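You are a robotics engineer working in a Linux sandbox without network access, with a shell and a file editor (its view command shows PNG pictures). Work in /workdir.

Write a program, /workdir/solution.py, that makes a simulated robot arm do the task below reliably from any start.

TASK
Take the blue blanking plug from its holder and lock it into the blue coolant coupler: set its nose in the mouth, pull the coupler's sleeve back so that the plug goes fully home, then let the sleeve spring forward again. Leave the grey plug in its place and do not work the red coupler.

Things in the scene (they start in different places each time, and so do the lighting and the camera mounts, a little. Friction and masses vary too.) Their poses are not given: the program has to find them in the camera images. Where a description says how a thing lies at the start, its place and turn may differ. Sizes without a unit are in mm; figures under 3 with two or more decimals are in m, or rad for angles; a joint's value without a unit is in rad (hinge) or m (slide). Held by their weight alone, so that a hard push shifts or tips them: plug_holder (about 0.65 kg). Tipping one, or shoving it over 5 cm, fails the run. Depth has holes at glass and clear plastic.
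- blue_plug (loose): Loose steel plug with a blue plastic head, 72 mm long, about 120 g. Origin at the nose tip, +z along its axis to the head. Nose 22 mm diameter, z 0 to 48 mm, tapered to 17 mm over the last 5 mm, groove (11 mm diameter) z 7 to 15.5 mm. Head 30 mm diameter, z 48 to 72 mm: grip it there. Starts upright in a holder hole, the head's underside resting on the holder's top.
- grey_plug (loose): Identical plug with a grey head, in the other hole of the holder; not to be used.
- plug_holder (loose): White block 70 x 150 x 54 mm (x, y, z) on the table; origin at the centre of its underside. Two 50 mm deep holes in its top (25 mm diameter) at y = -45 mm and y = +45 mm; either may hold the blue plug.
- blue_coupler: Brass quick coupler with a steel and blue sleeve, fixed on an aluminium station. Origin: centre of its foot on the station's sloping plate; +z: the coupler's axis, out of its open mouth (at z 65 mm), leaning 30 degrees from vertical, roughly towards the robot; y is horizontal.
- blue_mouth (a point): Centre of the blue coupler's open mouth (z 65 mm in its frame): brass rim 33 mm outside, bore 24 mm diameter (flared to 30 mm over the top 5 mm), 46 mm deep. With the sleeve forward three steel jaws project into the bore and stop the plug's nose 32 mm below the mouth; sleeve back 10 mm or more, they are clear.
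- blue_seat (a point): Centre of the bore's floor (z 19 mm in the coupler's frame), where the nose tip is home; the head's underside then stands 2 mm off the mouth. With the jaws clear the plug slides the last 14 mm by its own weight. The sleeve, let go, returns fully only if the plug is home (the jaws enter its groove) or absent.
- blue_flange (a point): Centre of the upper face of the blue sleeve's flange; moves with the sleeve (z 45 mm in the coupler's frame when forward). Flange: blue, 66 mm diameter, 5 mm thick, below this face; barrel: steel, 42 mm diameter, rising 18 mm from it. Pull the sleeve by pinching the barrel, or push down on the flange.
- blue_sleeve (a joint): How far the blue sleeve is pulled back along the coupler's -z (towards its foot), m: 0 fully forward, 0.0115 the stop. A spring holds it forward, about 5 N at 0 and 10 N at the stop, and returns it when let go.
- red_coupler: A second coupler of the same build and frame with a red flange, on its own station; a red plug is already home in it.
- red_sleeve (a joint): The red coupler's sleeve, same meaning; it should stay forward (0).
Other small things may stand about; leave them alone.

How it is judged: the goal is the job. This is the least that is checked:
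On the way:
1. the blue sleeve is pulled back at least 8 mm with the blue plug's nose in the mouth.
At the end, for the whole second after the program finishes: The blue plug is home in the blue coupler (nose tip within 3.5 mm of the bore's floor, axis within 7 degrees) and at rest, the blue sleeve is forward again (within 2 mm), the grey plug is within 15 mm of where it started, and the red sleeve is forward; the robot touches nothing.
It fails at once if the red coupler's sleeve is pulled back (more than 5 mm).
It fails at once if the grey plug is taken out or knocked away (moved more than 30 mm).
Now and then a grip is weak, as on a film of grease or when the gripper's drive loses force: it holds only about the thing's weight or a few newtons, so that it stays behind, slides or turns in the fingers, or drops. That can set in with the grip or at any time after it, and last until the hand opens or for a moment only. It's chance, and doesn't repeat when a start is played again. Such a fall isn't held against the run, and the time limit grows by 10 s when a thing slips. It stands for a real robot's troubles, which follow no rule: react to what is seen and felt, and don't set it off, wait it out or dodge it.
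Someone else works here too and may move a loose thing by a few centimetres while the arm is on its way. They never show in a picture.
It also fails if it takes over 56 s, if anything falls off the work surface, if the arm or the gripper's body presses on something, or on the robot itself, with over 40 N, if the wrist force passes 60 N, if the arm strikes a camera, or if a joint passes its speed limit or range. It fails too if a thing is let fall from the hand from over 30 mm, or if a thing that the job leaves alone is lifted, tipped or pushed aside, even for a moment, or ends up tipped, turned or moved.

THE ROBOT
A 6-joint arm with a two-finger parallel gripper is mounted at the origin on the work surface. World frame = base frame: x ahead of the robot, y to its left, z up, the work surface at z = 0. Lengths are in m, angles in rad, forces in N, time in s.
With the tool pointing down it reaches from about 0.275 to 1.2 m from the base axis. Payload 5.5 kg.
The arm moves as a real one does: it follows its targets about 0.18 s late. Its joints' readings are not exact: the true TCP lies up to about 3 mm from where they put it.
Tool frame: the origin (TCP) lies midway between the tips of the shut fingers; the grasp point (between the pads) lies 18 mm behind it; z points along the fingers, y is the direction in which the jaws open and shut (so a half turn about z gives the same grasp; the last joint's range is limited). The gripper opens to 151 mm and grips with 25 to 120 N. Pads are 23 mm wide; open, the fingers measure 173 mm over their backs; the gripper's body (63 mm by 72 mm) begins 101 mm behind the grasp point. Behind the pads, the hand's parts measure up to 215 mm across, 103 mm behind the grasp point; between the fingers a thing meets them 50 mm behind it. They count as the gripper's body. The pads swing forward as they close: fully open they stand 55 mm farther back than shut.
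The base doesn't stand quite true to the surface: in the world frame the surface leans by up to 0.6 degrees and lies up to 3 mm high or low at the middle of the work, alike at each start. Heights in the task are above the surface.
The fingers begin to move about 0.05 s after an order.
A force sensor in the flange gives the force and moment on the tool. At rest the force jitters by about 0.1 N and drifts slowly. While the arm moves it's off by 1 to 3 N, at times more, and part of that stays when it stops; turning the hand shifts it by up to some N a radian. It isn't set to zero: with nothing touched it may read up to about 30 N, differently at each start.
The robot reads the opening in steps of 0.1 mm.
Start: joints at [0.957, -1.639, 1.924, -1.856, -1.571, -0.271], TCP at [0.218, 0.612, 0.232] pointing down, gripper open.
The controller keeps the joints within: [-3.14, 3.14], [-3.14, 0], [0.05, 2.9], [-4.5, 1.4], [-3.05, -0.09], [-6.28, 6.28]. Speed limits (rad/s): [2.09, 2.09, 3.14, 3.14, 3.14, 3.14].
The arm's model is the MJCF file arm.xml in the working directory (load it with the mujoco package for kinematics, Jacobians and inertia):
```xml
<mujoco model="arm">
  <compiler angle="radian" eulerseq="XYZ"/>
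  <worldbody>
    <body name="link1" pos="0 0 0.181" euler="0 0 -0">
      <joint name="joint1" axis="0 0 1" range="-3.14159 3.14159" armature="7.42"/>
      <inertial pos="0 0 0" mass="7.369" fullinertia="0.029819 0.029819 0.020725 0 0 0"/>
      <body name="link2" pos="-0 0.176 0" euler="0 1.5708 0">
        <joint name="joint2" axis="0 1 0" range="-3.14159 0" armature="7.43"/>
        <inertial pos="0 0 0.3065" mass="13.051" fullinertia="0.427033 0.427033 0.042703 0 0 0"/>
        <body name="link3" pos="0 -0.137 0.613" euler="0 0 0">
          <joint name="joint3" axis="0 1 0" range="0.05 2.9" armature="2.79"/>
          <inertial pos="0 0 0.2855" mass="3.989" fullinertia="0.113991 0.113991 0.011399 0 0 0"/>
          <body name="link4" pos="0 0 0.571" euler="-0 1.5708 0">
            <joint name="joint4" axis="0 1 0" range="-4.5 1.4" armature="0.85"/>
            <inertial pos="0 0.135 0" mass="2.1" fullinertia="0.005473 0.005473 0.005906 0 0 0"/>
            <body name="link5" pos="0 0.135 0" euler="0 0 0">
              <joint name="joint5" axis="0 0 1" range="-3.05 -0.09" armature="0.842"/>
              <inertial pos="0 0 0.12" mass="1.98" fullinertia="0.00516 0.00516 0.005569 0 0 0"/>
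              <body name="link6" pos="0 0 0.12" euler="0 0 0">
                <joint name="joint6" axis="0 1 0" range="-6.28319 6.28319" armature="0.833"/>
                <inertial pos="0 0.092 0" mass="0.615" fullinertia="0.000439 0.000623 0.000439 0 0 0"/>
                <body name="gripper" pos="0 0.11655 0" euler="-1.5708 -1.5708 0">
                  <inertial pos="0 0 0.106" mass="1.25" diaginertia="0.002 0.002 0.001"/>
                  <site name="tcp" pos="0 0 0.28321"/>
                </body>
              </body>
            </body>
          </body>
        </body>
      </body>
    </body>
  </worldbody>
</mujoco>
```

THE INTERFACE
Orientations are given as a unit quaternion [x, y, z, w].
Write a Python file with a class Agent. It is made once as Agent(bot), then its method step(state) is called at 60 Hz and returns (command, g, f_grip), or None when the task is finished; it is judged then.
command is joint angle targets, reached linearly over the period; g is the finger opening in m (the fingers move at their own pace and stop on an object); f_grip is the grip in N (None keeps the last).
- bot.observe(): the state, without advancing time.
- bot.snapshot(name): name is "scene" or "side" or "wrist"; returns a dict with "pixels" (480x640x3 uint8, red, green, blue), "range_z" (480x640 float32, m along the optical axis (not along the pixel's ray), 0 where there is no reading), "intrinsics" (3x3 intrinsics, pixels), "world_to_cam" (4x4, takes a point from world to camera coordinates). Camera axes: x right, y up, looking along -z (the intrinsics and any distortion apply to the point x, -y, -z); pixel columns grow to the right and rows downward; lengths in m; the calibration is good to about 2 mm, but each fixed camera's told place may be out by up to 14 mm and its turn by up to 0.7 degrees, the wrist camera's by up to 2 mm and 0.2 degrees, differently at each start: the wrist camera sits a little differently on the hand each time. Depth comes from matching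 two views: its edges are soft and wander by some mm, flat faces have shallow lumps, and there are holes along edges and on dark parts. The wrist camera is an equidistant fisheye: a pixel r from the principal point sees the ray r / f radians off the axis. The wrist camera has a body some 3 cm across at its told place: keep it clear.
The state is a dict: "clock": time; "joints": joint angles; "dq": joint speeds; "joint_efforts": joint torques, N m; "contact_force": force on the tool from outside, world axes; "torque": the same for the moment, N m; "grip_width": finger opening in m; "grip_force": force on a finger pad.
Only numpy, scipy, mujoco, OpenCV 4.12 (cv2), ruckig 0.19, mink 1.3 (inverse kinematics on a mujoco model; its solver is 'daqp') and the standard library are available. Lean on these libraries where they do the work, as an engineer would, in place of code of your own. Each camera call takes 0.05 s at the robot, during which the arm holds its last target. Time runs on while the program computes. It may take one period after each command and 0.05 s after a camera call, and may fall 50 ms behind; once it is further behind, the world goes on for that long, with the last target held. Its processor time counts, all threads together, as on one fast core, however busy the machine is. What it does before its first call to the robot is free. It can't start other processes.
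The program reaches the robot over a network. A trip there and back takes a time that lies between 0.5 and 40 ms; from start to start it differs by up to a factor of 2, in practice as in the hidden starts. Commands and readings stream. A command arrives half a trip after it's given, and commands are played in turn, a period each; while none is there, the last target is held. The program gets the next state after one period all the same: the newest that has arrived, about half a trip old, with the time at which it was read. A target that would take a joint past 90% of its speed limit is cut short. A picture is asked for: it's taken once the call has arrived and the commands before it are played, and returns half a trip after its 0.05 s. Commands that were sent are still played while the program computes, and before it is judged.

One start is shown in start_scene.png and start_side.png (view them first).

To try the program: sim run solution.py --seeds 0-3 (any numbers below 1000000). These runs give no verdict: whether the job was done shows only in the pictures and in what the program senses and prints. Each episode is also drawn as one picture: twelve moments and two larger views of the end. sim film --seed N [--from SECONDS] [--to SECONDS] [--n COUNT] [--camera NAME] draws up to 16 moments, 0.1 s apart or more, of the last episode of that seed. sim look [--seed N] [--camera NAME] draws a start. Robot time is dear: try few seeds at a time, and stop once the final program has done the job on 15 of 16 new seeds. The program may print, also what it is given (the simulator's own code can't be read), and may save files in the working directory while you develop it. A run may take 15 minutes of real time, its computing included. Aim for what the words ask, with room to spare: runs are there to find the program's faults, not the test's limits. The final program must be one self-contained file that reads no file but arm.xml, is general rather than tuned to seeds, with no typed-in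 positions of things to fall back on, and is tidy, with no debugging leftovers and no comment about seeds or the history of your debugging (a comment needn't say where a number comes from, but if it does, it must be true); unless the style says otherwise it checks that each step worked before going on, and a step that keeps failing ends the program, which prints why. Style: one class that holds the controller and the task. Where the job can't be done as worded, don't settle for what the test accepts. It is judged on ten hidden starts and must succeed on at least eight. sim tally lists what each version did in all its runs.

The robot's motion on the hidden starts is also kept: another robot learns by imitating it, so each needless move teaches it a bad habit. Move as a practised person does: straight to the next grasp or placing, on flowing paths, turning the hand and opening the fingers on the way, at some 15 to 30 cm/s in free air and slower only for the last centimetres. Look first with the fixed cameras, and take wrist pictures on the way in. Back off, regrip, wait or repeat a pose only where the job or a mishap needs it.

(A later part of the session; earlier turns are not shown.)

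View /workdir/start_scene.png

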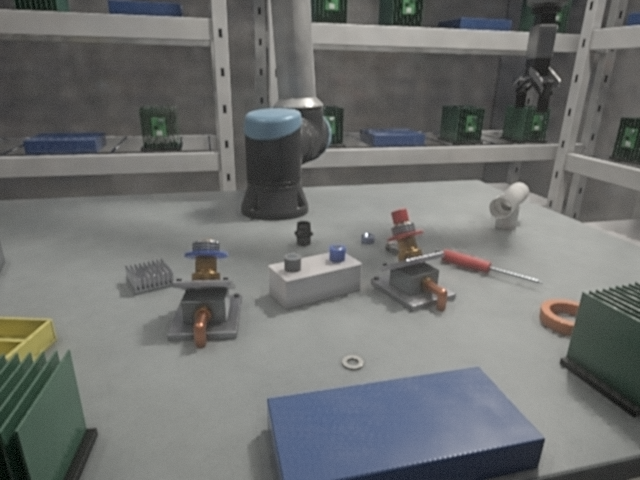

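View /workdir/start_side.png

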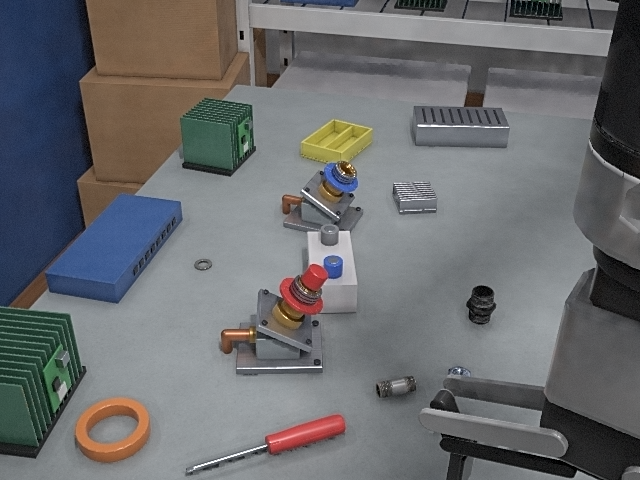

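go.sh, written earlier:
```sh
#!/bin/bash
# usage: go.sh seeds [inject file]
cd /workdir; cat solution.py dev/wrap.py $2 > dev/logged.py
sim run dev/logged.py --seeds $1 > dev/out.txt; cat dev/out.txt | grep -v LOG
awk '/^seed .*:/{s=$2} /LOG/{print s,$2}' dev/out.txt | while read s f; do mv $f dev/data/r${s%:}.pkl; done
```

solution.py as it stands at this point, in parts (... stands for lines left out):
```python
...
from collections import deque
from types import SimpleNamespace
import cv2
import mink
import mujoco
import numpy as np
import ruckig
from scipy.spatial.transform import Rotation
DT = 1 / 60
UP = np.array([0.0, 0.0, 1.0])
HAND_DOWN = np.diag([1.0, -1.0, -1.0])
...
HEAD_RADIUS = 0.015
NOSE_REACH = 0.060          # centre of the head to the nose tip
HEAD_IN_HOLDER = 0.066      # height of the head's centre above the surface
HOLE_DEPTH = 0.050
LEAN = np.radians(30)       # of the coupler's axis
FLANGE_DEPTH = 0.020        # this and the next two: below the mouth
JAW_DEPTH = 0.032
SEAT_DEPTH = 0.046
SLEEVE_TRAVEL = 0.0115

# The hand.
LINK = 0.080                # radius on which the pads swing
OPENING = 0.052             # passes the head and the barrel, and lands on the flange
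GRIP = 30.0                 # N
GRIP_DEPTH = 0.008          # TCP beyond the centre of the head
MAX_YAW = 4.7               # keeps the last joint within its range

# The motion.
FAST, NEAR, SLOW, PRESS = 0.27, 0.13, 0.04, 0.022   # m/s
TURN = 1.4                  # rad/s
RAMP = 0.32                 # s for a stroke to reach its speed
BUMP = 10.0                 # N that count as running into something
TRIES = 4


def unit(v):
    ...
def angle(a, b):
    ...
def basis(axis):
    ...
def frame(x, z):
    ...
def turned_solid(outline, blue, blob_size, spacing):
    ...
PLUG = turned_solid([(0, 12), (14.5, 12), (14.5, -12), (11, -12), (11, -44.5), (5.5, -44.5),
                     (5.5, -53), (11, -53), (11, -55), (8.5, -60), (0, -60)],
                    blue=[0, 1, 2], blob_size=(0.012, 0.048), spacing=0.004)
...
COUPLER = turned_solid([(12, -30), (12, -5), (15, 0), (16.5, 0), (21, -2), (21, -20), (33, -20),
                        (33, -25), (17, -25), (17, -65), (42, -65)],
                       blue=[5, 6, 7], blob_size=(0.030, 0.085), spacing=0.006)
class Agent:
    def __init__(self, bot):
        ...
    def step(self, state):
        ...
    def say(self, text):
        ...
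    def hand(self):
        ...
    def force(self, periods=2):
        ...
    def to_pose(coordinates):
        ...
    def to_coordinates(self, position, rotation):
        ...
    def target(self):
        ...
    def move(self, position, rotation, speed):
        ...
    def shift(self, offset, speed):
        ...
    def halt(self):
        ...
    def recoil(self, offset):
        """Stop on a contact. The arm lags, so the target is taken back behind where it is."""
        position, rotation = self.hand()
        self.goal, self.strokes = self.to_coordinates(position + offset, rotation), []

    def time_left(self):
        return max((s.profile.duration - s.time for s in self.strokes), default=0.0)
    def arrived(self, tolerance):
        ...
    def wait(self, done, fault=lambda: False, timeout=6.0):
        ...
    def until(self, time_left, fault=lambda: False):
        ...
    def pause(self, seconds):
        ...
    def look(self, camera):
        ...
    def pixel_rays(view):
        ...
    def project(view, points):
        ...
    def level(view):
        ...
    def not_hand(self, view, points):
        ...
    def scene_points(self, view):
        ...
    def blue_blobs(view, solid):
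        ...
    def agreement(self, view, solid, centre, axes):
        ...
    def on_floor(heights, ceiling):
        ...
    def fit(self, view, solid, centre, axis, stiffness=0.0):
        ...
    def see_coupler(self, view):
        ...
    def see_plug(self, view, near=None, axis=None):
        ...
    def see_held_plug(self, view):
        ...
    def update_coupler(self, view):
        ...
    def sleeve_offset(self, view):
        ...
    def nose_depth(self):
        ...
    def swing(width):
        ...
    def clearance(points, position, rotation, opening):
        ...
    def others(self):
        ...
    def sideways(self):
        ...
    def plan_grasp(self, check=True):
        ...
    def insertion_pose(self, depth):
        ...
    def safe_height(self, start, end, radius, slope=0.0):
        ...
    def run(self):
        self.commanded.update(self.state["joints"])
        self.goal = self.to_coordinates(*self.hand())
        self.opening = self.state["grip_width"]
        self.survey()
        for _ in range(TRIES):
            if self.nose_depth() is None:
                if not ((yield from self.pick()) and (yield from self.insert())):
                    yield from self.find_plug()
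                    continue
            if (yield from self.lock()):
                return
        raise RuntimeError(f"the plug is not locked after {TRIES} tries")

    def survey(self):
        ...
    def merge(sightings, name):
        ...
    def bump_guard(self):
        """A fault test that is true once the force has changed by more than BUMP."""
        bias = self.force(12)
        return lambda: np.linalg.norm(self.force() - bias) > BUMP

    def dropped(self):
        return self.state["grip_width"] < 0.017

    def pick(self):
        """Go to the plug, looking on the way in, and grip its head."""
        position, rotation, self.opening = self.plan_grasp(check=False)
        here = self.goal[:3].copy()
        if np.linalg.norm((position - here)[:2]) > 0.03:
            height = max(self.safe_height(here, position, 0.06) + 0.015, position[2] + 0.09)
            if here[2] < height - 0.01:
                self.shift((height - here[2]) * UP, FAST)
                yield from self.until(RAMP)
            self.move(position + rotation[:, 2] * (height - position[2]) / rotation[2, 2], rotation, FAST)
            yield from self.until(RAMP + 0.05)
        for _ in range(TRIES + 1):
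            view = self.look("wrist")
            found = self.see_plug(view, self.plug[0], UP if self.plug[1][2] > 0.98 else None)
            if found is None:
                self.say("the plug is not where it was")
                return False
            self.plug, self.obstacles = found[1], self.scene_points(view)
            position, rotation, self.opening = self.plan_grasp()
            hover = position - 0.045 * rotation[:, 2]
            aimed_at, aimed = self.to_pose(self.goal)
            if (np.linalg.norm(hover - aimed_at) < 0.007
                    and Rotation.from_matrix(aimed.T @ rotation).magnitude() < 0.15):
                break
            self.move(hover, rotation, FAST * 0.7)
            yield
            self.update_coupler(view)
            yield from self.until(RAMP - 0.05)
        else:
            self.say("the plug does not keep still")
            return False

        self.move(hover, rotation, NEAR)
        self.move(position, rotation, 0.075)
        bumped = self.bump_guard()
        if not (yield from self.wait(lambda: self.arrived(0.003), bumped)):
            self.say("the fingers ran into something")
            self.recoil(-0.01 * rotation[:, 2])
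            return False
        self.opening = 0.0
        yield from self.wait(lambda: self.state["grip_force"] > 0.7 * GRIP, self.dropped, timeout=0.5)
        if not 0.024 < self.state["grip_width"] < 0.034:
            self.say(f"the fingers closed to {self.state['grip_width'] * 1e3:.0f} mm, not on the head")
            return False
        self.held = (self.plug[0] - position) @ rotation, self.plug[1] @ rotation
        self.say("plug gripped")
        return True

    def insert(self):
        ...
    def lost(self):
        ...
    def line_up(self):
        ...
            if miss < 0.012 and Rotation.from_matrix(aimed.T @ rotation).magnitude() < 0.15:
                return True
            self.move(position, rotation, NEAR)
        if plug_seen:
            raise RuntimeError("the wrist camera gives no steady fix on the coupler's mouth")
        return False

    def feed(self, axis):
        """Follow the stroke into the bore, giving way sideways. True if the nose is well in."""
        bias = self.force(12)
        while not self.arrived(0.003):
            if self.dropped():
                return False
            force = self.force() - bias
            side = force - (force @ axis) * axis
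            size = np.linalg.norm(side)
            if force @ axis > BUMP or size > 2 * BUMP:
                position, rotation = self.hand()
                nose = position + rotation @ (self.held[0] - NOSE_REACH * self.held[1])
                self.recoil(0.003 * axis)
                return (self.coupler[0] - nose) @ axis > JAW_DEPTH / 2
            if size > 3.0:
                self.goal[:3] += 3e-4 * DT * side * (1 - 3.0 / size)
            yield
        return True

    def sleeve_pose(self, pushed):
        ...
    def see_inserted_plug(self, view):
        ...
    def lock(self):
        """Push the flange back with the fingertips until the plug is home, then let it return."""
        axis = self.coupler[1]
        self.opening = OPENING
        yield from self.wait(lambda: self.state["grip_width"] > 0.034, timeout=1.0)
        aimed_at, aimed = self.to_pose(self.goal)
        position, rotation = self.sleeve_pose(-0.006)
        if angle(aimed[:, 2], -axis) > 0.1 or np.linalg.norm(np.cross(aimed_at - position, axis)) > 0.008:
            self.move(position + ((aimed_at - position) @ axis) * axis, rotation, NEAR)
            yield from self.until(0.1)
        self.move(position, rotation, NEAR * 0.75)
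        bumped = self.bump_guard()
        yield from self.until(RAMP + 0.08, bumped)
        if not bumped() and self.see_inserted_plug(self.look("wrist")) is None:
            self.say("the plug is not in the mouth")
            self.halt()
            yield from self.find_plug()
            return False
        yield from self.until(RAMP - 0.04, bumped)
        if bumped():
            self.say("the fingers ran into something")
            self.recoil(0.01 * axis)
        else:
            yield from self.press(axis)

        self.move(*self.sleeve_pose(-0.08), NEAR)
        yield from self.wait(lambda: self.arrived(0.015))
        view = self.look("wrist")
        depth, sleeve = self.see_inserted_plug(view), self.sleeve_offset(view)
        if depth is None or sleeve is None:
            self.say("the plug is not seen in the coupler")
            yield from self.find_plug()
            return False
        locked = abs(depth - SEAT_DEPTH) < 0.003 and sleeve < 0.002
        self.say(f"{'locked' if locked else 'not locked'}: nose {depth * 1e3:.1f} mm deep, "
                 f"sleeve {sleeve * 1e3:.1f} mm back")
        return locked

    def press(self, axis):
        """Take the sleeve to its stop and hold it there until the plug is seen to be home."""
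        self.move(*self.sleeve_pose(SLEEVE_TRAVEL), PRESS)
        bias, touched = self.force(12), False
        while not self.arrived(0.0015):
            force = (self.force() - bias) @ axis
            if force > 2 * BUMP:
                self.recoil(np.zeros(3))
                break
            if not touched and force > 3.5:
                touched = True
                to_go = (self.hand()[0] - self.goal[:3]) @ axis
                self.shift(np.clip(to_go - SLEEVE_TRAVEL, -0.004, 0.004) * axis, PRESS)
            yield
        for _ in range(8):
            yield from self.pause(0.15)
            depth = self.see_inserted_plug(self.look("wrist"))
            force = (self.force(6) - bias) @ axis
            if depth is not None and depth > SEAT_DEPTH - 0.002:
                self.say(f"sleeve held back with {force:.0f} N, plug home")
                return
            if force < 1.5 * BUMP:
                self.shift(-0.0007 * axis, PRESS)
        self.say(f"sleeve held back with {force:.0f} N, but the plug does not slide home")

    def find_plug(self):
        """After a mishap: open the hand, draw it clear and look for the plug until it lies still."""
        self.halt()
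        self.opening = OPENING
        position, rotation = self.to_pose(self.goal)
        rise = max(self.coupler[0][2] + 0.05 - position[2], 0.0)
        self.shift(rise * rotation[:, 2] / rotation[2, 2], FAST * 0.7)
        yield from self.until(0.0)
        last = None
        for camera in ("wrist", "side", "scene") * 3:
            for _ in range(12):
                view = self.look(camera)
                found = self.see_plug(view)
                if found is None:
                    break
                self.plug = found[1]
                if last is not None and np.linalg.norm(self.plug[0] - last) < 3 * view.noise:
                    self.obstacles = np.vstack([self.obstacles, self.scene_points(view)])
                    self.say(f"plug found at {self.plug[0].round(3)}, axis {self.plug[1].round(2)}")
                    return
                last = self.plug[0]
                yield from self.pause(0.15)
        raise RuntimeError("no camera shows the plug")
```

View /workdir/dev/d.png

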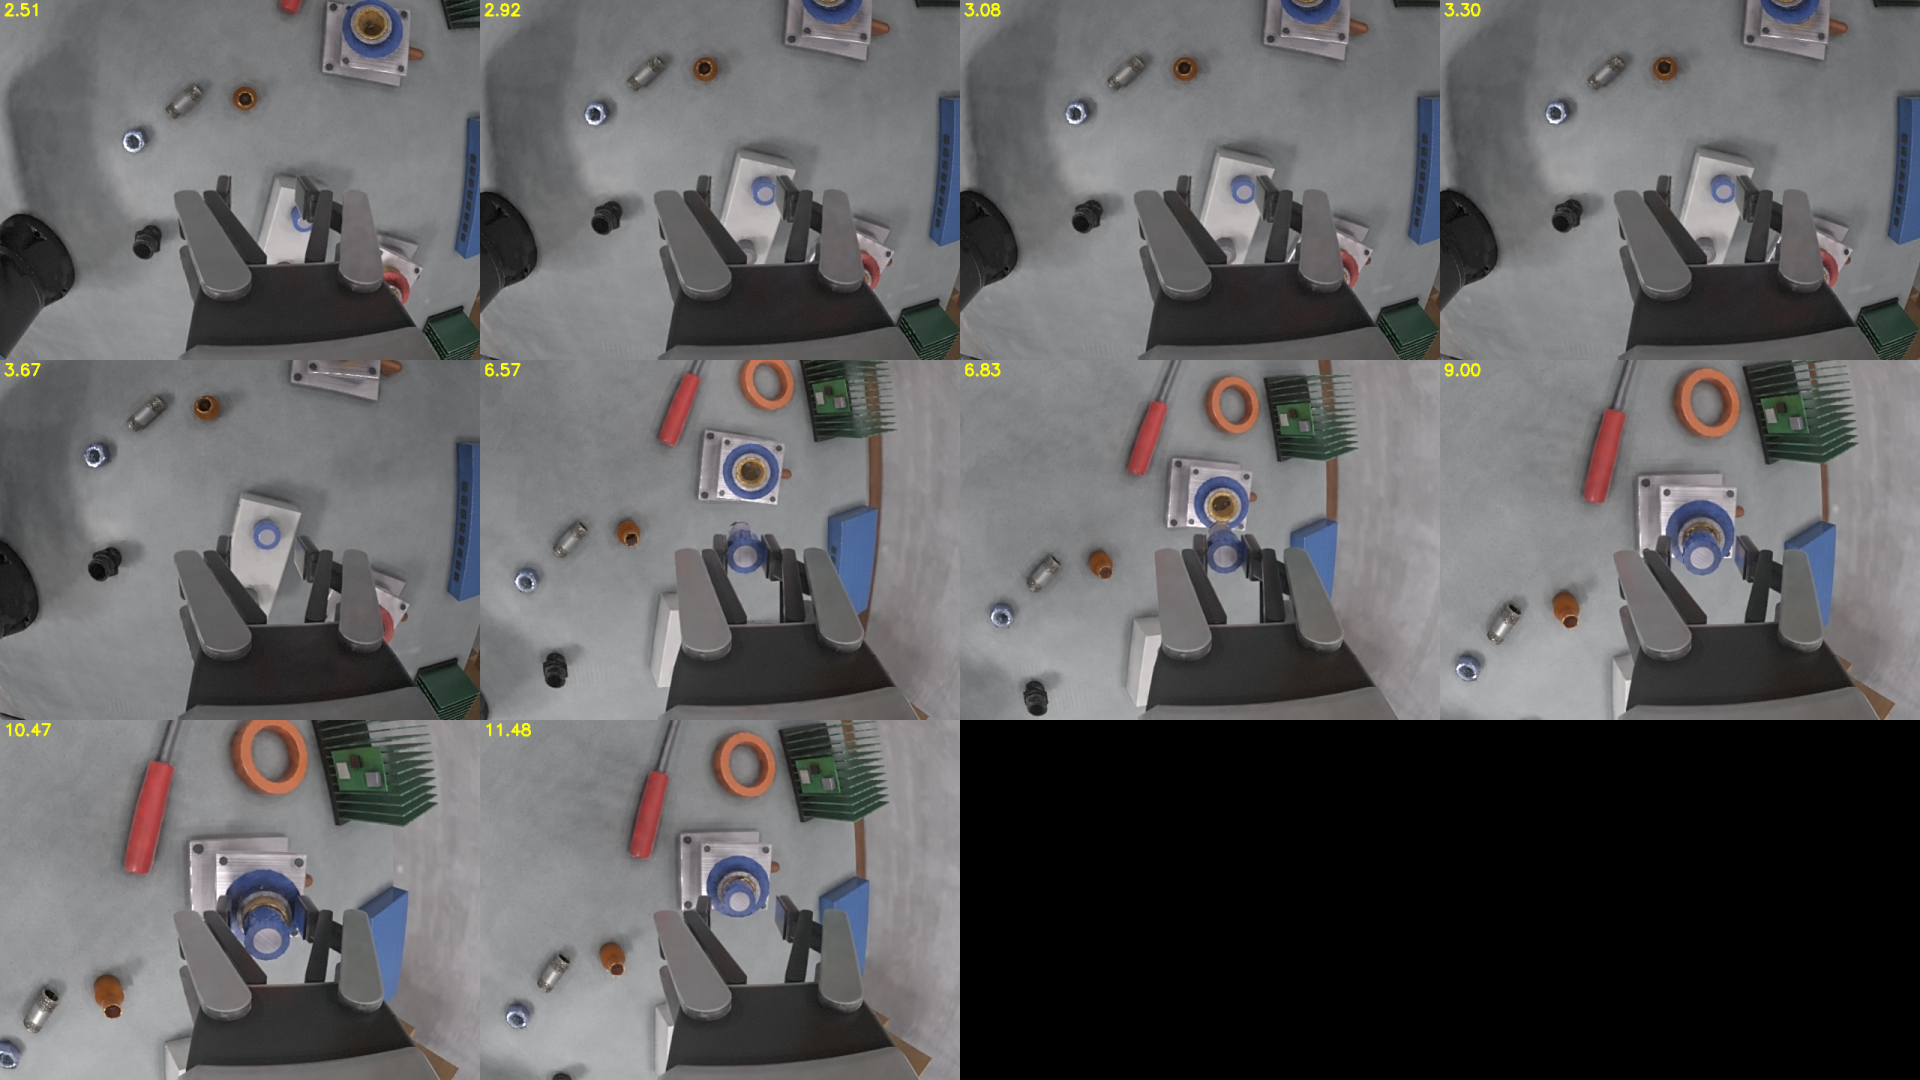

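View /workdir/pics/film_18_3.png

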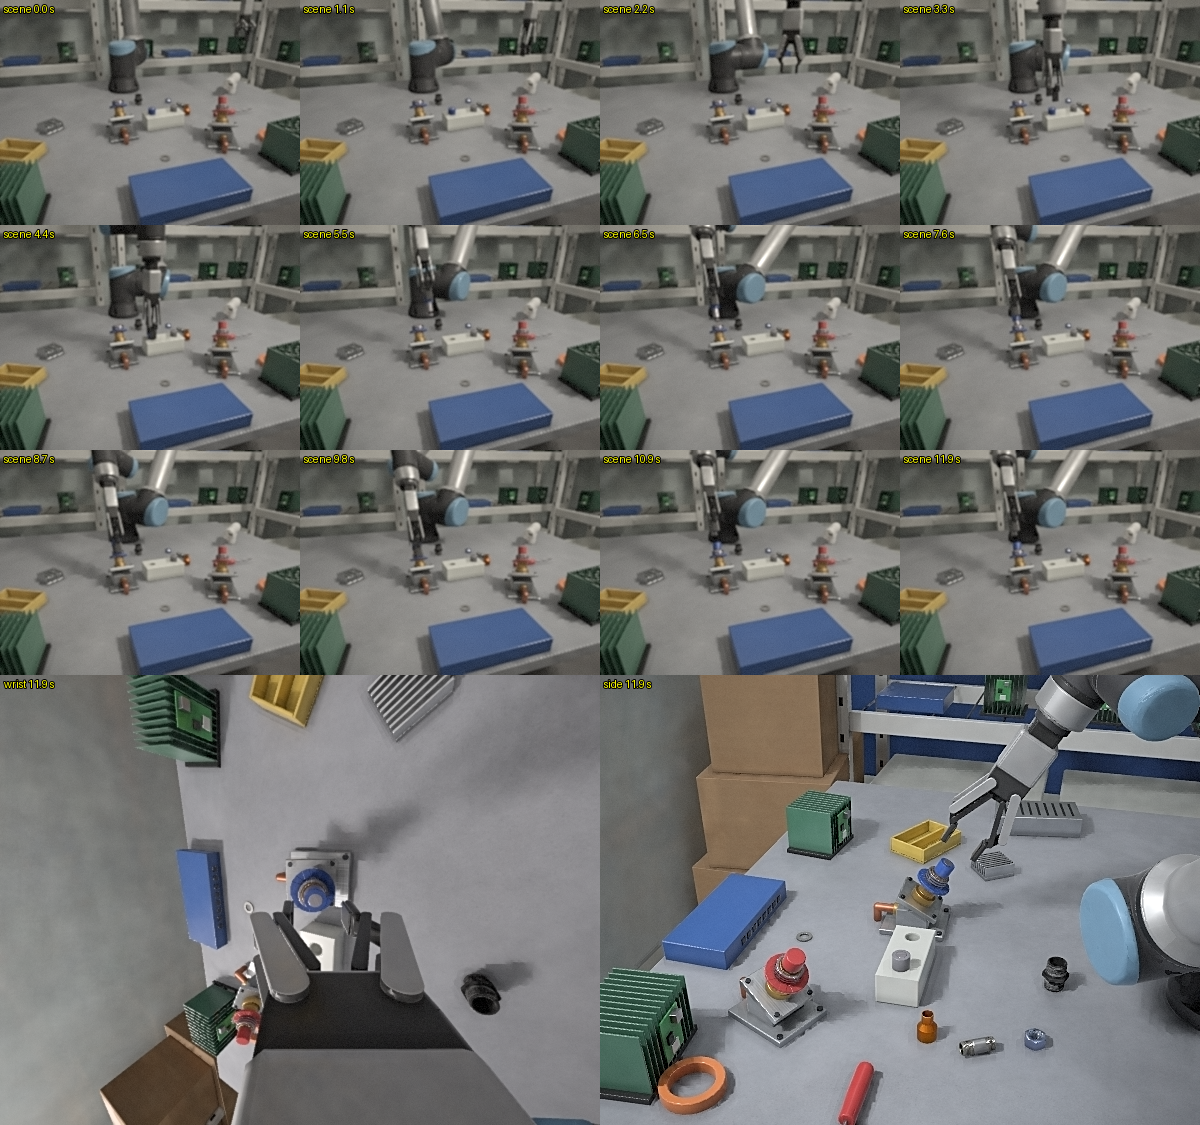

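```bash
cd /workdir; python - <<'E'
s=open("solution.py").read()
a=s.index("    def pick(self):"); b=s.index("    def feed(self")
s=s[:a]+'''    def off_course(self, position, rotation):
        """Distance and angle from the goal of the present strokes to a pose."""
        aimed_at, aimed = self.to_pose(self.goal)
        return np.linalg.norm(position - aimed_at), Rotation.from_matrix(aimed.T @ rotation).magnitude()

    def sight_grasp(self):
        """Take a wrist picture and plan the grasp from it; None if the plug is not seen."""
        view = self.look("wrist")
        self.update_coupler(view)
        found = self.see_plug(view, self.plug[0], UP if self.plug[1][2] > 0.98 else None)
        if found is None:
            return None
        self.plug, self.obstacles = found[1], self.scene_points(view)
        return self.plan_grasp()

    def reach(self):
        """Bring the open fingers round the plug's head, looking twice on the way in."""
        position, rotation, _ = self.plan_grasp(check=False)
        here = self.goal[:3].copy()
        if np.linalg.norm((position - here)[:2]) > 0.03:
            self.opening = LOOK_OPENING
            height = max(self.safe_height(here, position, 0.075) + 0.015, position[2] + 0.1)
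            if here[2] < height - 0.01:
                self.shift((height - here[2]) * UP, FAST)
                yield from self.until(RAMP)
            self.move(position + rotation[:, 2] * (height - position[2]) / rotation[2, 2], rotation, FAST)
            yield from self.until(RAMP + 0.05)
        grasp = self.sight_grasp()
        if grasp is None:
            yield from self.until(0.1)
            grasp = self.sight_grasp()
        for _ in range(TRIES):
            if grasp is None:
                break
            position, rotation, self.opening = grasp
            approach = rotation[:, 2]
            self.move(position - 0.045 * approach, rotation, CARRY)
            yield from self.until(RAMP - 0.05)
            self.move(position, rotation, 0.08)
            yield from self.wait(lambda: (position - self.hand()[0]) @ approach < 0.052)
            grasp = self.sight_grasp()
            if grasp is not None and np.all(np.less(self.off_course(*grasp[:2]), (0.006, 0.15))):
                self.move(*grasp[:2], NEAR)
                if (yield from self.wait(lambda: self.arrived(0.005), self.bump_guard())):
                    return True
                self.say("the fingers ran into something")
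                self.recoil(-0.01 * approach)
                return False
            self.say("the plug has moved")
            self.halt()
        self.say("the plug is not where it was")
        return False

    def grip(self):
        """Close on the head and check that it is between the pads."""
        self.opening = 0.0
        yield from self.wait(lambda: self.state["grip_force"] > 0.5 * GRIP, self.dropped, timeout=0.5)
        if not 0.024 < self.state["grip_width"] < 0.034:
            self.say(f"the fingers closed to {self.state['grip_width'] * 1e3:.0f} mm, not on the head")
            return False
        position, rotation = self.to_pose(self.goal)
        self.held = (self.plug[0] - position) @ rotation, self.plug[1] @ rotation
        self.say("plug gripped")
        return True

    def carry(self):
        """Lift the plug clear and swing it over to the coupler's axis."""
        start = self.goal[:3].copy()
        nose = self.plug[0] - NOSE_REACH * self.plug[1]
        hang = max(start[2] - nose[2], 0.015)
        entry, _ = self.insertion_pose(-STAND_OFF)
        top = max(entry[2], self.safe_height(nose, self.coupler[0] + STAND_OFF * self.coupler[1], 0.04) + hang)
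        clear = max(self.safe_height(p, entry, 0.04, slope=0.7) + hang for p in (start, nose))
        clear = np.clip(clear, start[2] + HOLE_DEPTH + 0.02, top - 0.005)
        self.shift((top - start[2]) * UP, CARRY)
        if not (yield from self.wait(lambda: self.target()[2] > clear, self.dropped)):
            return self.lost()
        self.move(*self.insertion_pose(-STAND_OFF), CARRY)
        return (yield from self.until(RAMP + 0.1, self.dropped)) or self.lost()

    def lost(self):
        self.say("the plug slipped out of the fingers")
        return False

    def sight_mouth(self):
        """See the held plug and the mouth in one picture, so that the camera's errors cancel."""
        for _ in range(TRIES):
            view = self.look("wrist")
            plug_seen, coupler_seen = self.see_held_plug(view), self.update_coupler(view)
            if plug_seen and coupler_seen:
                return True
            self.move(*self.insertion_pose(-STAND_OFF), NEAR)
            if not (yield from self.until(0.1, self.dropped)):
                return False
        if plug_seen:
            raise RuntimeError("the wrist camera does not show the coupler's mouth")
        return False

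    def insert(self):
        """Feed the nose into the mouth and let the plug go just above the jaws."""
        if not (yield from self.sight_mouth()):
            return self.lost()
        for _ in range(TRIES):
            axis = self.coupler[1]
            self.move(*self.insertion_pose(-STAND_OFF), NEAR)
            yield from self.until(RAMP, self.dropped)
            self.move(*self.insertion_pose(-0.006), 0.09)
            yield from self.wait(lambda: self.held_depth() > 0.006 - STAND_OFF, self.dropped)
            if self.dropped() or not (yield from self.sight_mouth()):
                return self.lost()
            aim = self.insertion_pose(-0.006)
            if not np.all(np.less(self.off_course(*aim), (0.005, 0.08))):
                self.say("the plug has shifted; aiming again")
                self.halt()
                continue
            self.move(*aim, NEAR)
            yield from self.until(RAMP - 0.05, self.dropped)
            self.move(*self.insertion_pose(JAW_DEPTH - 0.003), SLOW)
            if (yield from self.feed(axis)):
                self.opening = OPENING
                self.say("plug set in the mouth")
                self.plug = self.coupler[0] + (NOSE_REACH - JAW_DEPTH) * axis, axis
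                return True
            if self.dropped():
                return self.lost()
            self.say("the nose met the rim; backing off to aim again")
        raise RuntimeError("the plug will not go into the mouth")

    def held_depth(self):
        """How far the nose of the held plug is past the mouth, by the arm's readings."""
        position, rotation = self.hand()
        nose = position + rotation @ (self.held[0] - NOSE_REACH * self.held[1])
        return (self.coupler[0] - nose) @ self.coupler[1]

'''+s[b:]
s=s.replace("""                position, rotation = self.hand()
                nose = position + rotation @ (self.held[0] - NOSE_REACH * self.held[1])
                self.recoil(0.003 * axis)
                return (self.coupler[0] - nose) @ axis > JAW_DEPTH / 2
""","""                self.recoil(0.003 * axis)
                return self.held_depth() > JAW_DEPTH / 2
""")
s=s.replace("""                if not ((yield from self.pick()) and (yield from self.insert())):
""","""                if not ((yield from self.reach()) and (yield from self.grip())
                        and (yield from self.carry()) and (yield from self.insert())):
""")
s=s.replace("FAST, NEAR, SLOW, PRESS = 0.27, 0.13, 0.04, 0.022   # m/s","FAST, CARRY, NEAR, SLOW, PRESS = 0.28, 0.21, 0.13, 0.04, 0.022      # m/s\nSTAND_OFF = 0.040           # of the nose from the mouth, where the carry turns into the insertion")
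s=s.replace("GRIP = 30.0 ","LOOK_OPENING = 0.090        # leaves the wrist camera a view between the fingers\nGRIP = 30.0 ")
s=s.replace("SLEEVE_TRAVEL = 0.0115","SLEEVE_STROKE = 0.0109      # between the 10 mm that clear the jaws and the hard stop at 11.5")
s=s.replace("        yield from self.wait(lambda: self.state[\"grip_width\"] > 0.034, timeout=1.0)\n","")
a=s.index("    def press(self"); b=s.index("    def find_plug")
s=s[:a]+'''    def press(self, axis):
        """Push the sleeve back by a stroke counted from the first touch, and hold it there
        until the plug is seen to be home."""
        self.move(*self.sleeve_pose(SLEEVE_STROKE), PRESS)
        bias, touched, before = self.force(12), False, self.hand()[0]
        while not self.arrived(0.001):
            force, position = (self.force(1) - bias) @ axis, self.hand()[0]
            if force > 1.8 * BUMP:
                self.recoil(0.0003 * axis)
                break
            if not touched and (self.state["grip_force"] > 1.0 or force > 4.0):
                touched = True
                to_go = ((before + position) / 2 - self.goal[:3]) @ axis
                self.shift(np.clip(to_go - SLEEVE_STROKE, -0.005, 0.005) * axis, PRESS)
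            before = position
            yield
        for _ in range(10):
            yield from self.pause(0.15)
            depth = self.see_inserted_plug(self.look("wrist"))
            force = (self.force(3) - bias) @ axis
            if depth is not None and depth > SEAT_DEPTH - 0.002:
                self.say(f"sleeve held back with {force:.0f} N, plug home")
                return
            if force < 1.3 * BUMP:
                self.shift(-0.0002 * axis, PRESS)
        self.say(f"sleeve held back with {force:.0f} N, but the plug does not slide home")

'''+s[b:]
s=s.replace("FAST * 0.7)","CARRY)")
open("solution.py","w").write(s)
E
dev/go.sh 4-9
```

```text
seed 4: ran (16.11 s, 0.07 s of it while the program computed)
  peaks (forces smoothed over 0.04 s; joint_speed as a share of its limit): {'wrist_N': 14.38, 'joint_speed': 0.46}
  printed:
     0.00 s     coupler 0.66 [590.6 253.9 115.6] [-0.499  0.026  0.866]
     0.00 s     coupler 0.46 [578.5 264.8 116.1] [-0.559  0.127  0.82 ]
     0.00 s  plug at [0.496 0.042 0.066], mouth at [0.585 0.259 0.116]
     2.41 s     coupler 0.47 [588.4 262.9 114.7] [-0.487  0.125  0.864]
     2.41 s     plug 0.47 [501.3  47.4  65. ] [-0.     0.002  1.   ]
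     3.10 s     coupler None
     3.10 s     plug 0.49 [500.8  47.3  64.3] [ 0.001 -0.001  1.   ]
     3.10 s  the plug has moved
     3.59 s     coupler None
     3.59 s     plug 0.51 [500.7  47.1  64.1] [-0.     0.002  1.   ]
     3.59 s  the plug has moved
     3.98 s     coupler None
     3.98 s     plug 0.51 [501.1  47.   64.3] [-0.001  0.001  1.   ]
     3.98 s  the plug has moved
     4.21 s     coupler None
     4.21 s     plug 0.52 [501.   47.   64.5] [ 0.    -0.003  1.   ]
     4.21 s  the plug has moved
     4.21 s  the plug is not where it was
     4.90 s     plug 0.51 [500.5  47.2  64.4] [-0.011 -0.004  1.   ]
     5.07 s     plug 0.49 [500.3  46.9  64.5] [-0.017  0.014  1.   ]
     5.07 s  plug found at [0.5   0.047 0.064], axis [-0.02  0.01  1.  ]
     5.07 s     coupler None
     5.07 s     plug 0.48 [500.4  46.9  64.5] [-0.002  0.001  1.   ]
     5.86 s     coupler None
     5.86 s     plug 0.51 [500.5  47.2  64.1] [ 0.001 -0.001  1.   ]
     5.86 s  the plug has moved
     6.36 s     coupler None
     6.36 s     plug 0.51 [500.4  47.1  64.1] [ 0.001 -0.001  1.   ]
     6.36 s  the plug has moved
     6.76 s     coupler None
     6.76 s     plug 0.47 [501.2  47.1  64.3] [-0.     0.001  1.   ]
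     7.92 s  plug gripped
     9.99 s     held True 0.47 [ 0.3  0.6 -3.2] [ 0.009 -0.    -1.   ]
     9.99 s     coupler 0.45 [589.5 262.6 115.5] [-0.491  0.13   0.862]
    10.54 s     held True 0.52 [ 0.2  0.7 -3.2] [ 0.01  -0.007 -1.   ]
    10.54 s     coupler 0.41 [590.1 262.9 116.3] [-0.489  0.119  0.864]
    11.82 s  plug set in the mouth
    12.22 s     inserted 0.0320255949821662 sleeve 8.520911807425799e-05
    13.69 s     inserted 0.04610822160613162 sleeve 0.010221761651835273
    13.69 s  sleeve held back with 8 N, plug home
    14.68 s     inserted 0.04590423574993813 sleeve -8.113230933728954e-05
    14.68 s  locked: nose 45.9 mm deep, sleeve -0.1 mm back
seed 5: ran (12.46 s)
  peaks (forces smoothed over 0.04 s; joint_speed as a share of its limit): {'wrist_N': 12.82, 'joint_speed': 0.55}
  printed:
     0.00 s     coupler 0.61 [553.4 -46.  115.6] [-0.492  0.056  0.869]
     0.00 s     coupler 0.54 [559.2 -48.2 115. ] [-0.586  0.053  0.809]
     0.00 s  plug at [ 0.451 -0.078  0.066], mouth at [ 0.556 -0.047  0.115]
     2.74 s     coupler 0.35 [560.7 -45.3 115.2] [-0.502  0.056  0.863]
     2.74 s     plug 0.46 [452.5 -74.3  64.2] [-0. -0.  1.]
     3.43 s     coupler 0.44 [559.3 -45.7 114. ] [-0.5    0.066  0.864]
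     3.43 s     plug 0.53 [452.8 -74.   63.9] [ 0.001 -0.003  1.   ]
     3.43 s  the plug has moved
     3.92 s     coupler 0.49 [559.8 -45.9 114.2] [-0.5    0.061  0.864]
     3.92 s     plug 0.54 [452.8 -74.   63.9] [-0.001 -0.003  1.   ]
     3.92 s  the plug has moved
     4.33 s     coupler 0.53 [560.  -46.  114.4] [-0.502  0.06   0.863]
     4.33 s     plug 0.47 [453.2 -74.3  64. ] [-0.003 -0.003  1.   ]
     5.49 s  plug gripped
     6.42 s     held True 0.56 [ 0.4  1.5 -7.1] [-0.    -0.001 -1.   ]
     6.42 s     coupler 0.43 [559.3 -46.2 114.3] [-0.498  0.059  0.865]
     6.97 s     held True 0.55 [ 0.3  1.4 -7.1] [ 0.009 -0.006 -1.   ]
     6.97 s     coupler 0.40 [559.8 -45.5 115.2] [-0.5    0.06   0.864]
     8.26 s  plug set in the mouth
     8.62 s     inserted 0.031662683452133064 sleeve -6.31537839873228e-05
    10.09 s     inserted 0.04594179447668503 sleeve 0.010515715313772631
    10.09 s  sleeve held back with 8 N, plug home
    11.09 s     inserted 0.04566550833337276 sleeve -0.00012679028000698103
    11.09 s  locked: nose 45.7 mm deep, sleeve -0.1 mm back
seed 6: ran (12.88 s)
  peaks (forces smoothed over 0.04 s; joint_speed as a share of its limit): {'wrist_N': 15.11, 'joint_speed': 0.43}
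  printed:
     0.00 s     coupler 0.60 [552.2 228.1 116.1] [-0.484  0.005  0.875]
     0.00 s     coupler 0.37 [555.7 217.3 117.9] [-0.557  0.012  0.83 ]
     0.00 s  plug at [0.552 0.083 0.065], mouth at [0.554 0.223 0.117]
     2.39 s     coupler 0.47 [563.5 215.9 117. ] [-0.507  0.036  0.861]
     2.39 s     plug 0.50 [560.4  76.2  67.5] [0. 0. 1.]
     3.08 s     coupler 0.46 [563.4 216.3 116.5] [-0.506  0.043  0.861]
     3.08 s     plug 0.49 [560.2  76.9  66.9] [-0.     0.003  1.   ]
     3.08 s  the plug has moved
     3.58 s     coupler 0.37 [563.6 216.8 116.3] [-0.508  0.056  0.859]
     3.58 s     plug 0.50 [560.3  77.2  67.1] [-0.002  0.001  1.   ]
     3.58 s  the plug has moved
     3.98 s     coupler 0.38 [563.9 216.9 116.7] [-0.511  0.05   0.858]
     3.98 s     plug 0.49 [560.5  77.4  67.3] [-0.001  0.     1.   ]
     5.13 s  plug gripped
     6.82 s     held True 0.56 [-0.8  1.7 -6.7] [ 0.003  0.001 -1.   ]
     6.82 s     coupler 0.47 [563.2 215.8 117.5] [-0.506  0.044  0.861]
     7.34 s     held True 0.52 [-1.   1.2 -6.7] [-0.005 -0.002 -1.   ]
     7.34 s     coupler 0.41 [563.5 216.3 118.6] [-0.504  0.033  0.863]
     8.63 s  plug set in the mouth
     9.00 s     inserted 0.031757971280621175 sleeve -1.6913078907953433e-05
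    10.50 s     inserted 0.04594045986530522 sleeve 0.01030369454958777
    10.50 s  sleeve held back with 9 N, plug home
    11.52 s     inserted 0.04567967188876336 sleeve -0.00014973482220390077
    11.52 s  locked: nose 45.7 mm deep, sleeve -0.1 mm back
seed 7: ran (12.72 s)
  peaks (forces smoothed over 0.04 s; joint_speed as a share of its limit): {'wrist_N': 12.4, 'joint_speed': 0.48}
  printed:
     0.00 s     coupler 0.58 [569.4 -83.1 115.1] [-0.532  0.063  0.845]
     0.00 s     coupler 0.50 [561.2 -86.1 115.7] [-0.565  0.081  0.821]
     0.00 s  plug at [0.503 0.001 0.066], mouth at [ 0.565 -0.085  0.115]
     2.56 s     coupler None
     2.56 s     plug 0.39 [507.   -7.7  66.1] [-0.001  0.     1.   ]
     3.26 s     coupler 0.47 [568.6 -92.9 115.8] [-0.499  0.084  0.863]
     3.26 s     plug 0.54 [505.   -6.4  65.7] [-0.001  0.002  1.   ]
     3.26 s  the plug has moved
     3.75 s     coupler 0.45 [567.9 -93.1 115.3] [-0.493  0.085  0.866]
     3.75 s     plug 0.53 [504.6  -6.6  65.3] [-0.001 -0.     1.   ]
     3.75 s  the plug has moved
     4.14 s     coupler 0.50 [567.9 -92.7 115. ] [-0.491  0.09   0.866]
     4.14 s     plug 0.52 [504.4  -6.5  65.2] [-0.002 -0.003  1.   ]
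     5.30 s  plug gripped
     6.67 s     held True 0.54 [-0.3  0.4 -7.5] [ 0.008 -0.005 -1.   ]
     6.67 s     coupler 0.52 [568.3 -93.3 115.9] [-0.507  0.082  0.858]
     7.24 s     held True 0.54 [-0.4  0.2 -7.5] [ 0.003  0.    -1.   ]
     7.24 s     coupler 0.41 [567.5 -93.  115.5] [-0.494  0.085  0.865]
     8.49 s  plug set in the mouth
     8.84 s     inserted 0.0318353088807926 sleeve 0.00012152898560422246
    10.34 s     inserted 0.046183360651255195 sleeve 0.010553760615253472
    10.34 s  sleeve held back with 8 N, plug home
    11.36 s     inserted 0.04578645408973584 sleeve -3.975894712434161e-05
    11.36 s  locked: nose 45.8 mm deep, sleeve -0.0 mm back
seed 8: ran (14.01 s)
  peaks (forces smoothed over 0.04 s; joint_speed as a share of its limit): {'wrist_N': 11.78, 'joint_speed': 0.41}
  printed:
     0.00 s     coupler 0.64 [530.5  57.3 115.3] [-0.504 -0.117  0.856]
     0.00 s     coupler 0.38 [543.   70.  116.7] [-0.542 -0.059  0.838]
     0.00 s  plug at [ 0.511 -0.169  0.064], mouth at [0.537 0.064 0.116]
     3.13 s     coupler 0.47 [538.4  64.8 115.5] [-0.497 -0.087  0.863]
     3.13 s     plug 0.45 [ 511.4 -167.2   65.8] [0. 0. 1.]
     3.82 s     coupler None
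     3.82 s     plug 0.49 [ 511.2 -166.9   65.2] [-0.002 -0.001  1.   ]
     3.82 s  the plug has moved
     4.32 s     coupler None
     4.32 s     plug 0.50 [ 511.  -166.9   65.4] [ 0.001 -0.     1.   ]
     4.32 s  the plug has moved
     4.72 s     coupler None
     4.72 s     plug 0.51 [ 511.2 -166.8   65.8] [ 0.001 -0.     1.   ]
     5.90 s  plug gripped
     7.92 s     held True 0.51 [ 0.2  0.1 -6.6] [ 0.005 -0.008 -1.   ]
     7.92 s     coupler 0.46 [538.3  64.6 116.1] [-0.502 -0.081  0.861]
     8.48 s     held True 0.50 [ 0.2  0.4 -6.5] [ 0.011 -0.016 -1.   ]
     8.48 s     coupler 0.41 [538.1  65.3 116.3] [-0.494 -0.092  0.865]
     9.77 s  plug set in the mouth
    10.13 s     inserted 0.03172172627012461 sleeve 7.031619679155263e-05
    11.62 s     inserted 0.046107243669797016 sleeve 0.010797011447310285
    11.62 s  sleeve held back with 8 N, plug home
    12.63 s     inserted 0.04578610476440062 sleeve -8.262157581168453e-05
    12.63 s  locked: nose 45.8 mm deep, sleeve -0.1 mm back
seed 9: ran (20.83 s)
  peaks (forces smoothed over 0.04 s; joint_speed as a share of its limit): {'wrist_N': 11.35, 'joint_speed': 0.4}
  printed:
     0.00 s     coupler 0.61 [664.9 -95.1 115.9] [-0.48  -0.128  0.868]
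     0.00 s     coupler 0.57 [ 645.6 -100.   118.4] [-0.483 -0.08   0.872]
     0.00 s  plug at [ 0.561 -0.057  0.066], mouth at [ 0.655 -0.098  0.117]
     2.84 s     coupler None
     2.84 s     plug 0.41 [562.4 -64.9  66.3] [-0.    -0.001  1.   ]
     3.52 s     coupler 0.47 [ 656.9 -102.7  115.8] [-0.5   -0.077  0.862]
     3.52 s     plug 0.48 [562.3 -62.3  65.3] [-0.001  0.003  1.   ]
     3.52 s  the plug has moved
     4.03 s     coupler 0.49 [ 656.6 -102.3  115.2] [-0.497 -0.075  0.864]
     4.03 s     plug 0.44 [561.6 -62.8  64.9] [-0.002 -0.001  1.   ]
     4.03 s  the plug has moved
     4.42 s     coupler 0.51 [ 656.1 -102.2  114.7] [-0.496 -0.076  0.865]
     4.42 s     plug 0.39 [561.4 -62.4  64.5] [ 0.002 -0.001  1.   ]
     4.42 s  the plug has moved
     4.66 s     coupler 0.49 [ 656.5 -102.4  115.3] [-0.497 -0.076  0.865]
     4.66 s     plug 0.47 [561.9 -62.4  64.8] [-0.     0.001  1.   ]
     4.66 s  the plug has moved
     4.66 s  the plug is not where it was
     5.36 s     plug 0.66 [167.5 177.7 191.9] [0.331 0.918 0.217]
     5.51 s     plug 0.63 [167.9 180.9 195. ] [0.267 0.954 0.139]
     5.67 s     plug 0.69 [167.3 178.8 192.6] [0.301 0.952 0.052]
     5.83 s     plug 0.65 [166.9 178.1 193.2] [0.317 0.947 0.052]
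     5.83 s  plug found at [0.167 0.178 0.193], axis [0.32 0.95 0.05]
     8.07 s     coupler 0.47 [ 659.1 -100.7  119.2] [-0.501 -0.077  0.862]
     8.07 s     plug None
     8.41 s     coupler None
     8.41 s     plug None
     8.41 s  the plug is not where it was
     8.53 s     plug 0.36 [565.7 -57.9  68.5] [0.107 0.002 0.994]
     8.68 s     plug 0.40 [564.1 -58.2  68.6] [-0.016 -0.011  1.   ]
     8.68 s  plug found at [ 0.564 -0.058  0.069], axis [-0.02 -0.01  1.  ]
    10.44 s     coupler 0.48 [ 657.1 -104.1  116.9] [-0.494 -0.084  0.865]
    10.44 s     plug 0.34 [563.9 -63.2  66.4] [0.001 0.001 1.   ]
    11.45 s     coupler 0.46 [ 656.8 -102.5  115.7] [-0.496 -0.078  0.865]
    11.45 s     plug 0.49 [562.2 -62.5  65.2] [0.002 0.002 1.   ]
    11.45 s  the plug has moved
    11.94 s     coupler 0.48 [ 656.5 -102.3  115.1] [-0.495 -0.076  0.866]
    11.94 s     plug 0.46 [561.8 -62.5  64.8] [-0.    -0.002  1.   ]
    11.94 s  the plug has moved
    12.33 s     coupler 0.52 [ 656.1 -102.1  114.7] [-0.497 -0.073  0.865]
    12.33 s     plug 0.39 [561.3 -62.4  64.5] [ 0.    -0.003  1.   ]
    13.49 s  plug gripped
    14.84 s     held True 0.47 [-0.3  1.4 -8.1] [ 0.003 -0.001 -1.   ]
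    14.84 s     coupler 0.48 [ 656.  -103.3  115.4] [-0.494 -0.074  0.866]
    15.42 s     held True 0.49 [-0.1  1.8 -7.9] [ 0.006  0.001 -1.   ]
    15.42 s     coupler 0.39 [ 655.9 -102.9  114.1] [-0.499 -0.073  0.863]
    16.66 s  plug set in the mouth
    17.01 s     inserted 0.031673607964536186 sleeve 5.334184137523873e-06
    18.47 s     inserted 0.04594947480043565 sleeve 0.010362786268240127
    18.47 s  sleeve held back with 9 N, plug home
    19.48 s     inserted 0.04571777843787882 sleeve -7.276941915030505e-05
    19.48 s  locked: nose 45.7 mm deep, sleeve -0.1 mm back
seed 4 drawn, picture: /workdir/pics/film_24_4.png
seed 5 drawn, picture: /workdir/pics/film_24_5.png
seed 6 drawn, picture: /workdir/pics/film_24_6.png
seed 7 drawn, picture: /workdir/pics/film_24_7.png
seed 8 drawn, picture: /workdir/pics/film_24_8.png
seed 9 drawn, picture: /workdir/pics/film_24_9.png
6 run
```

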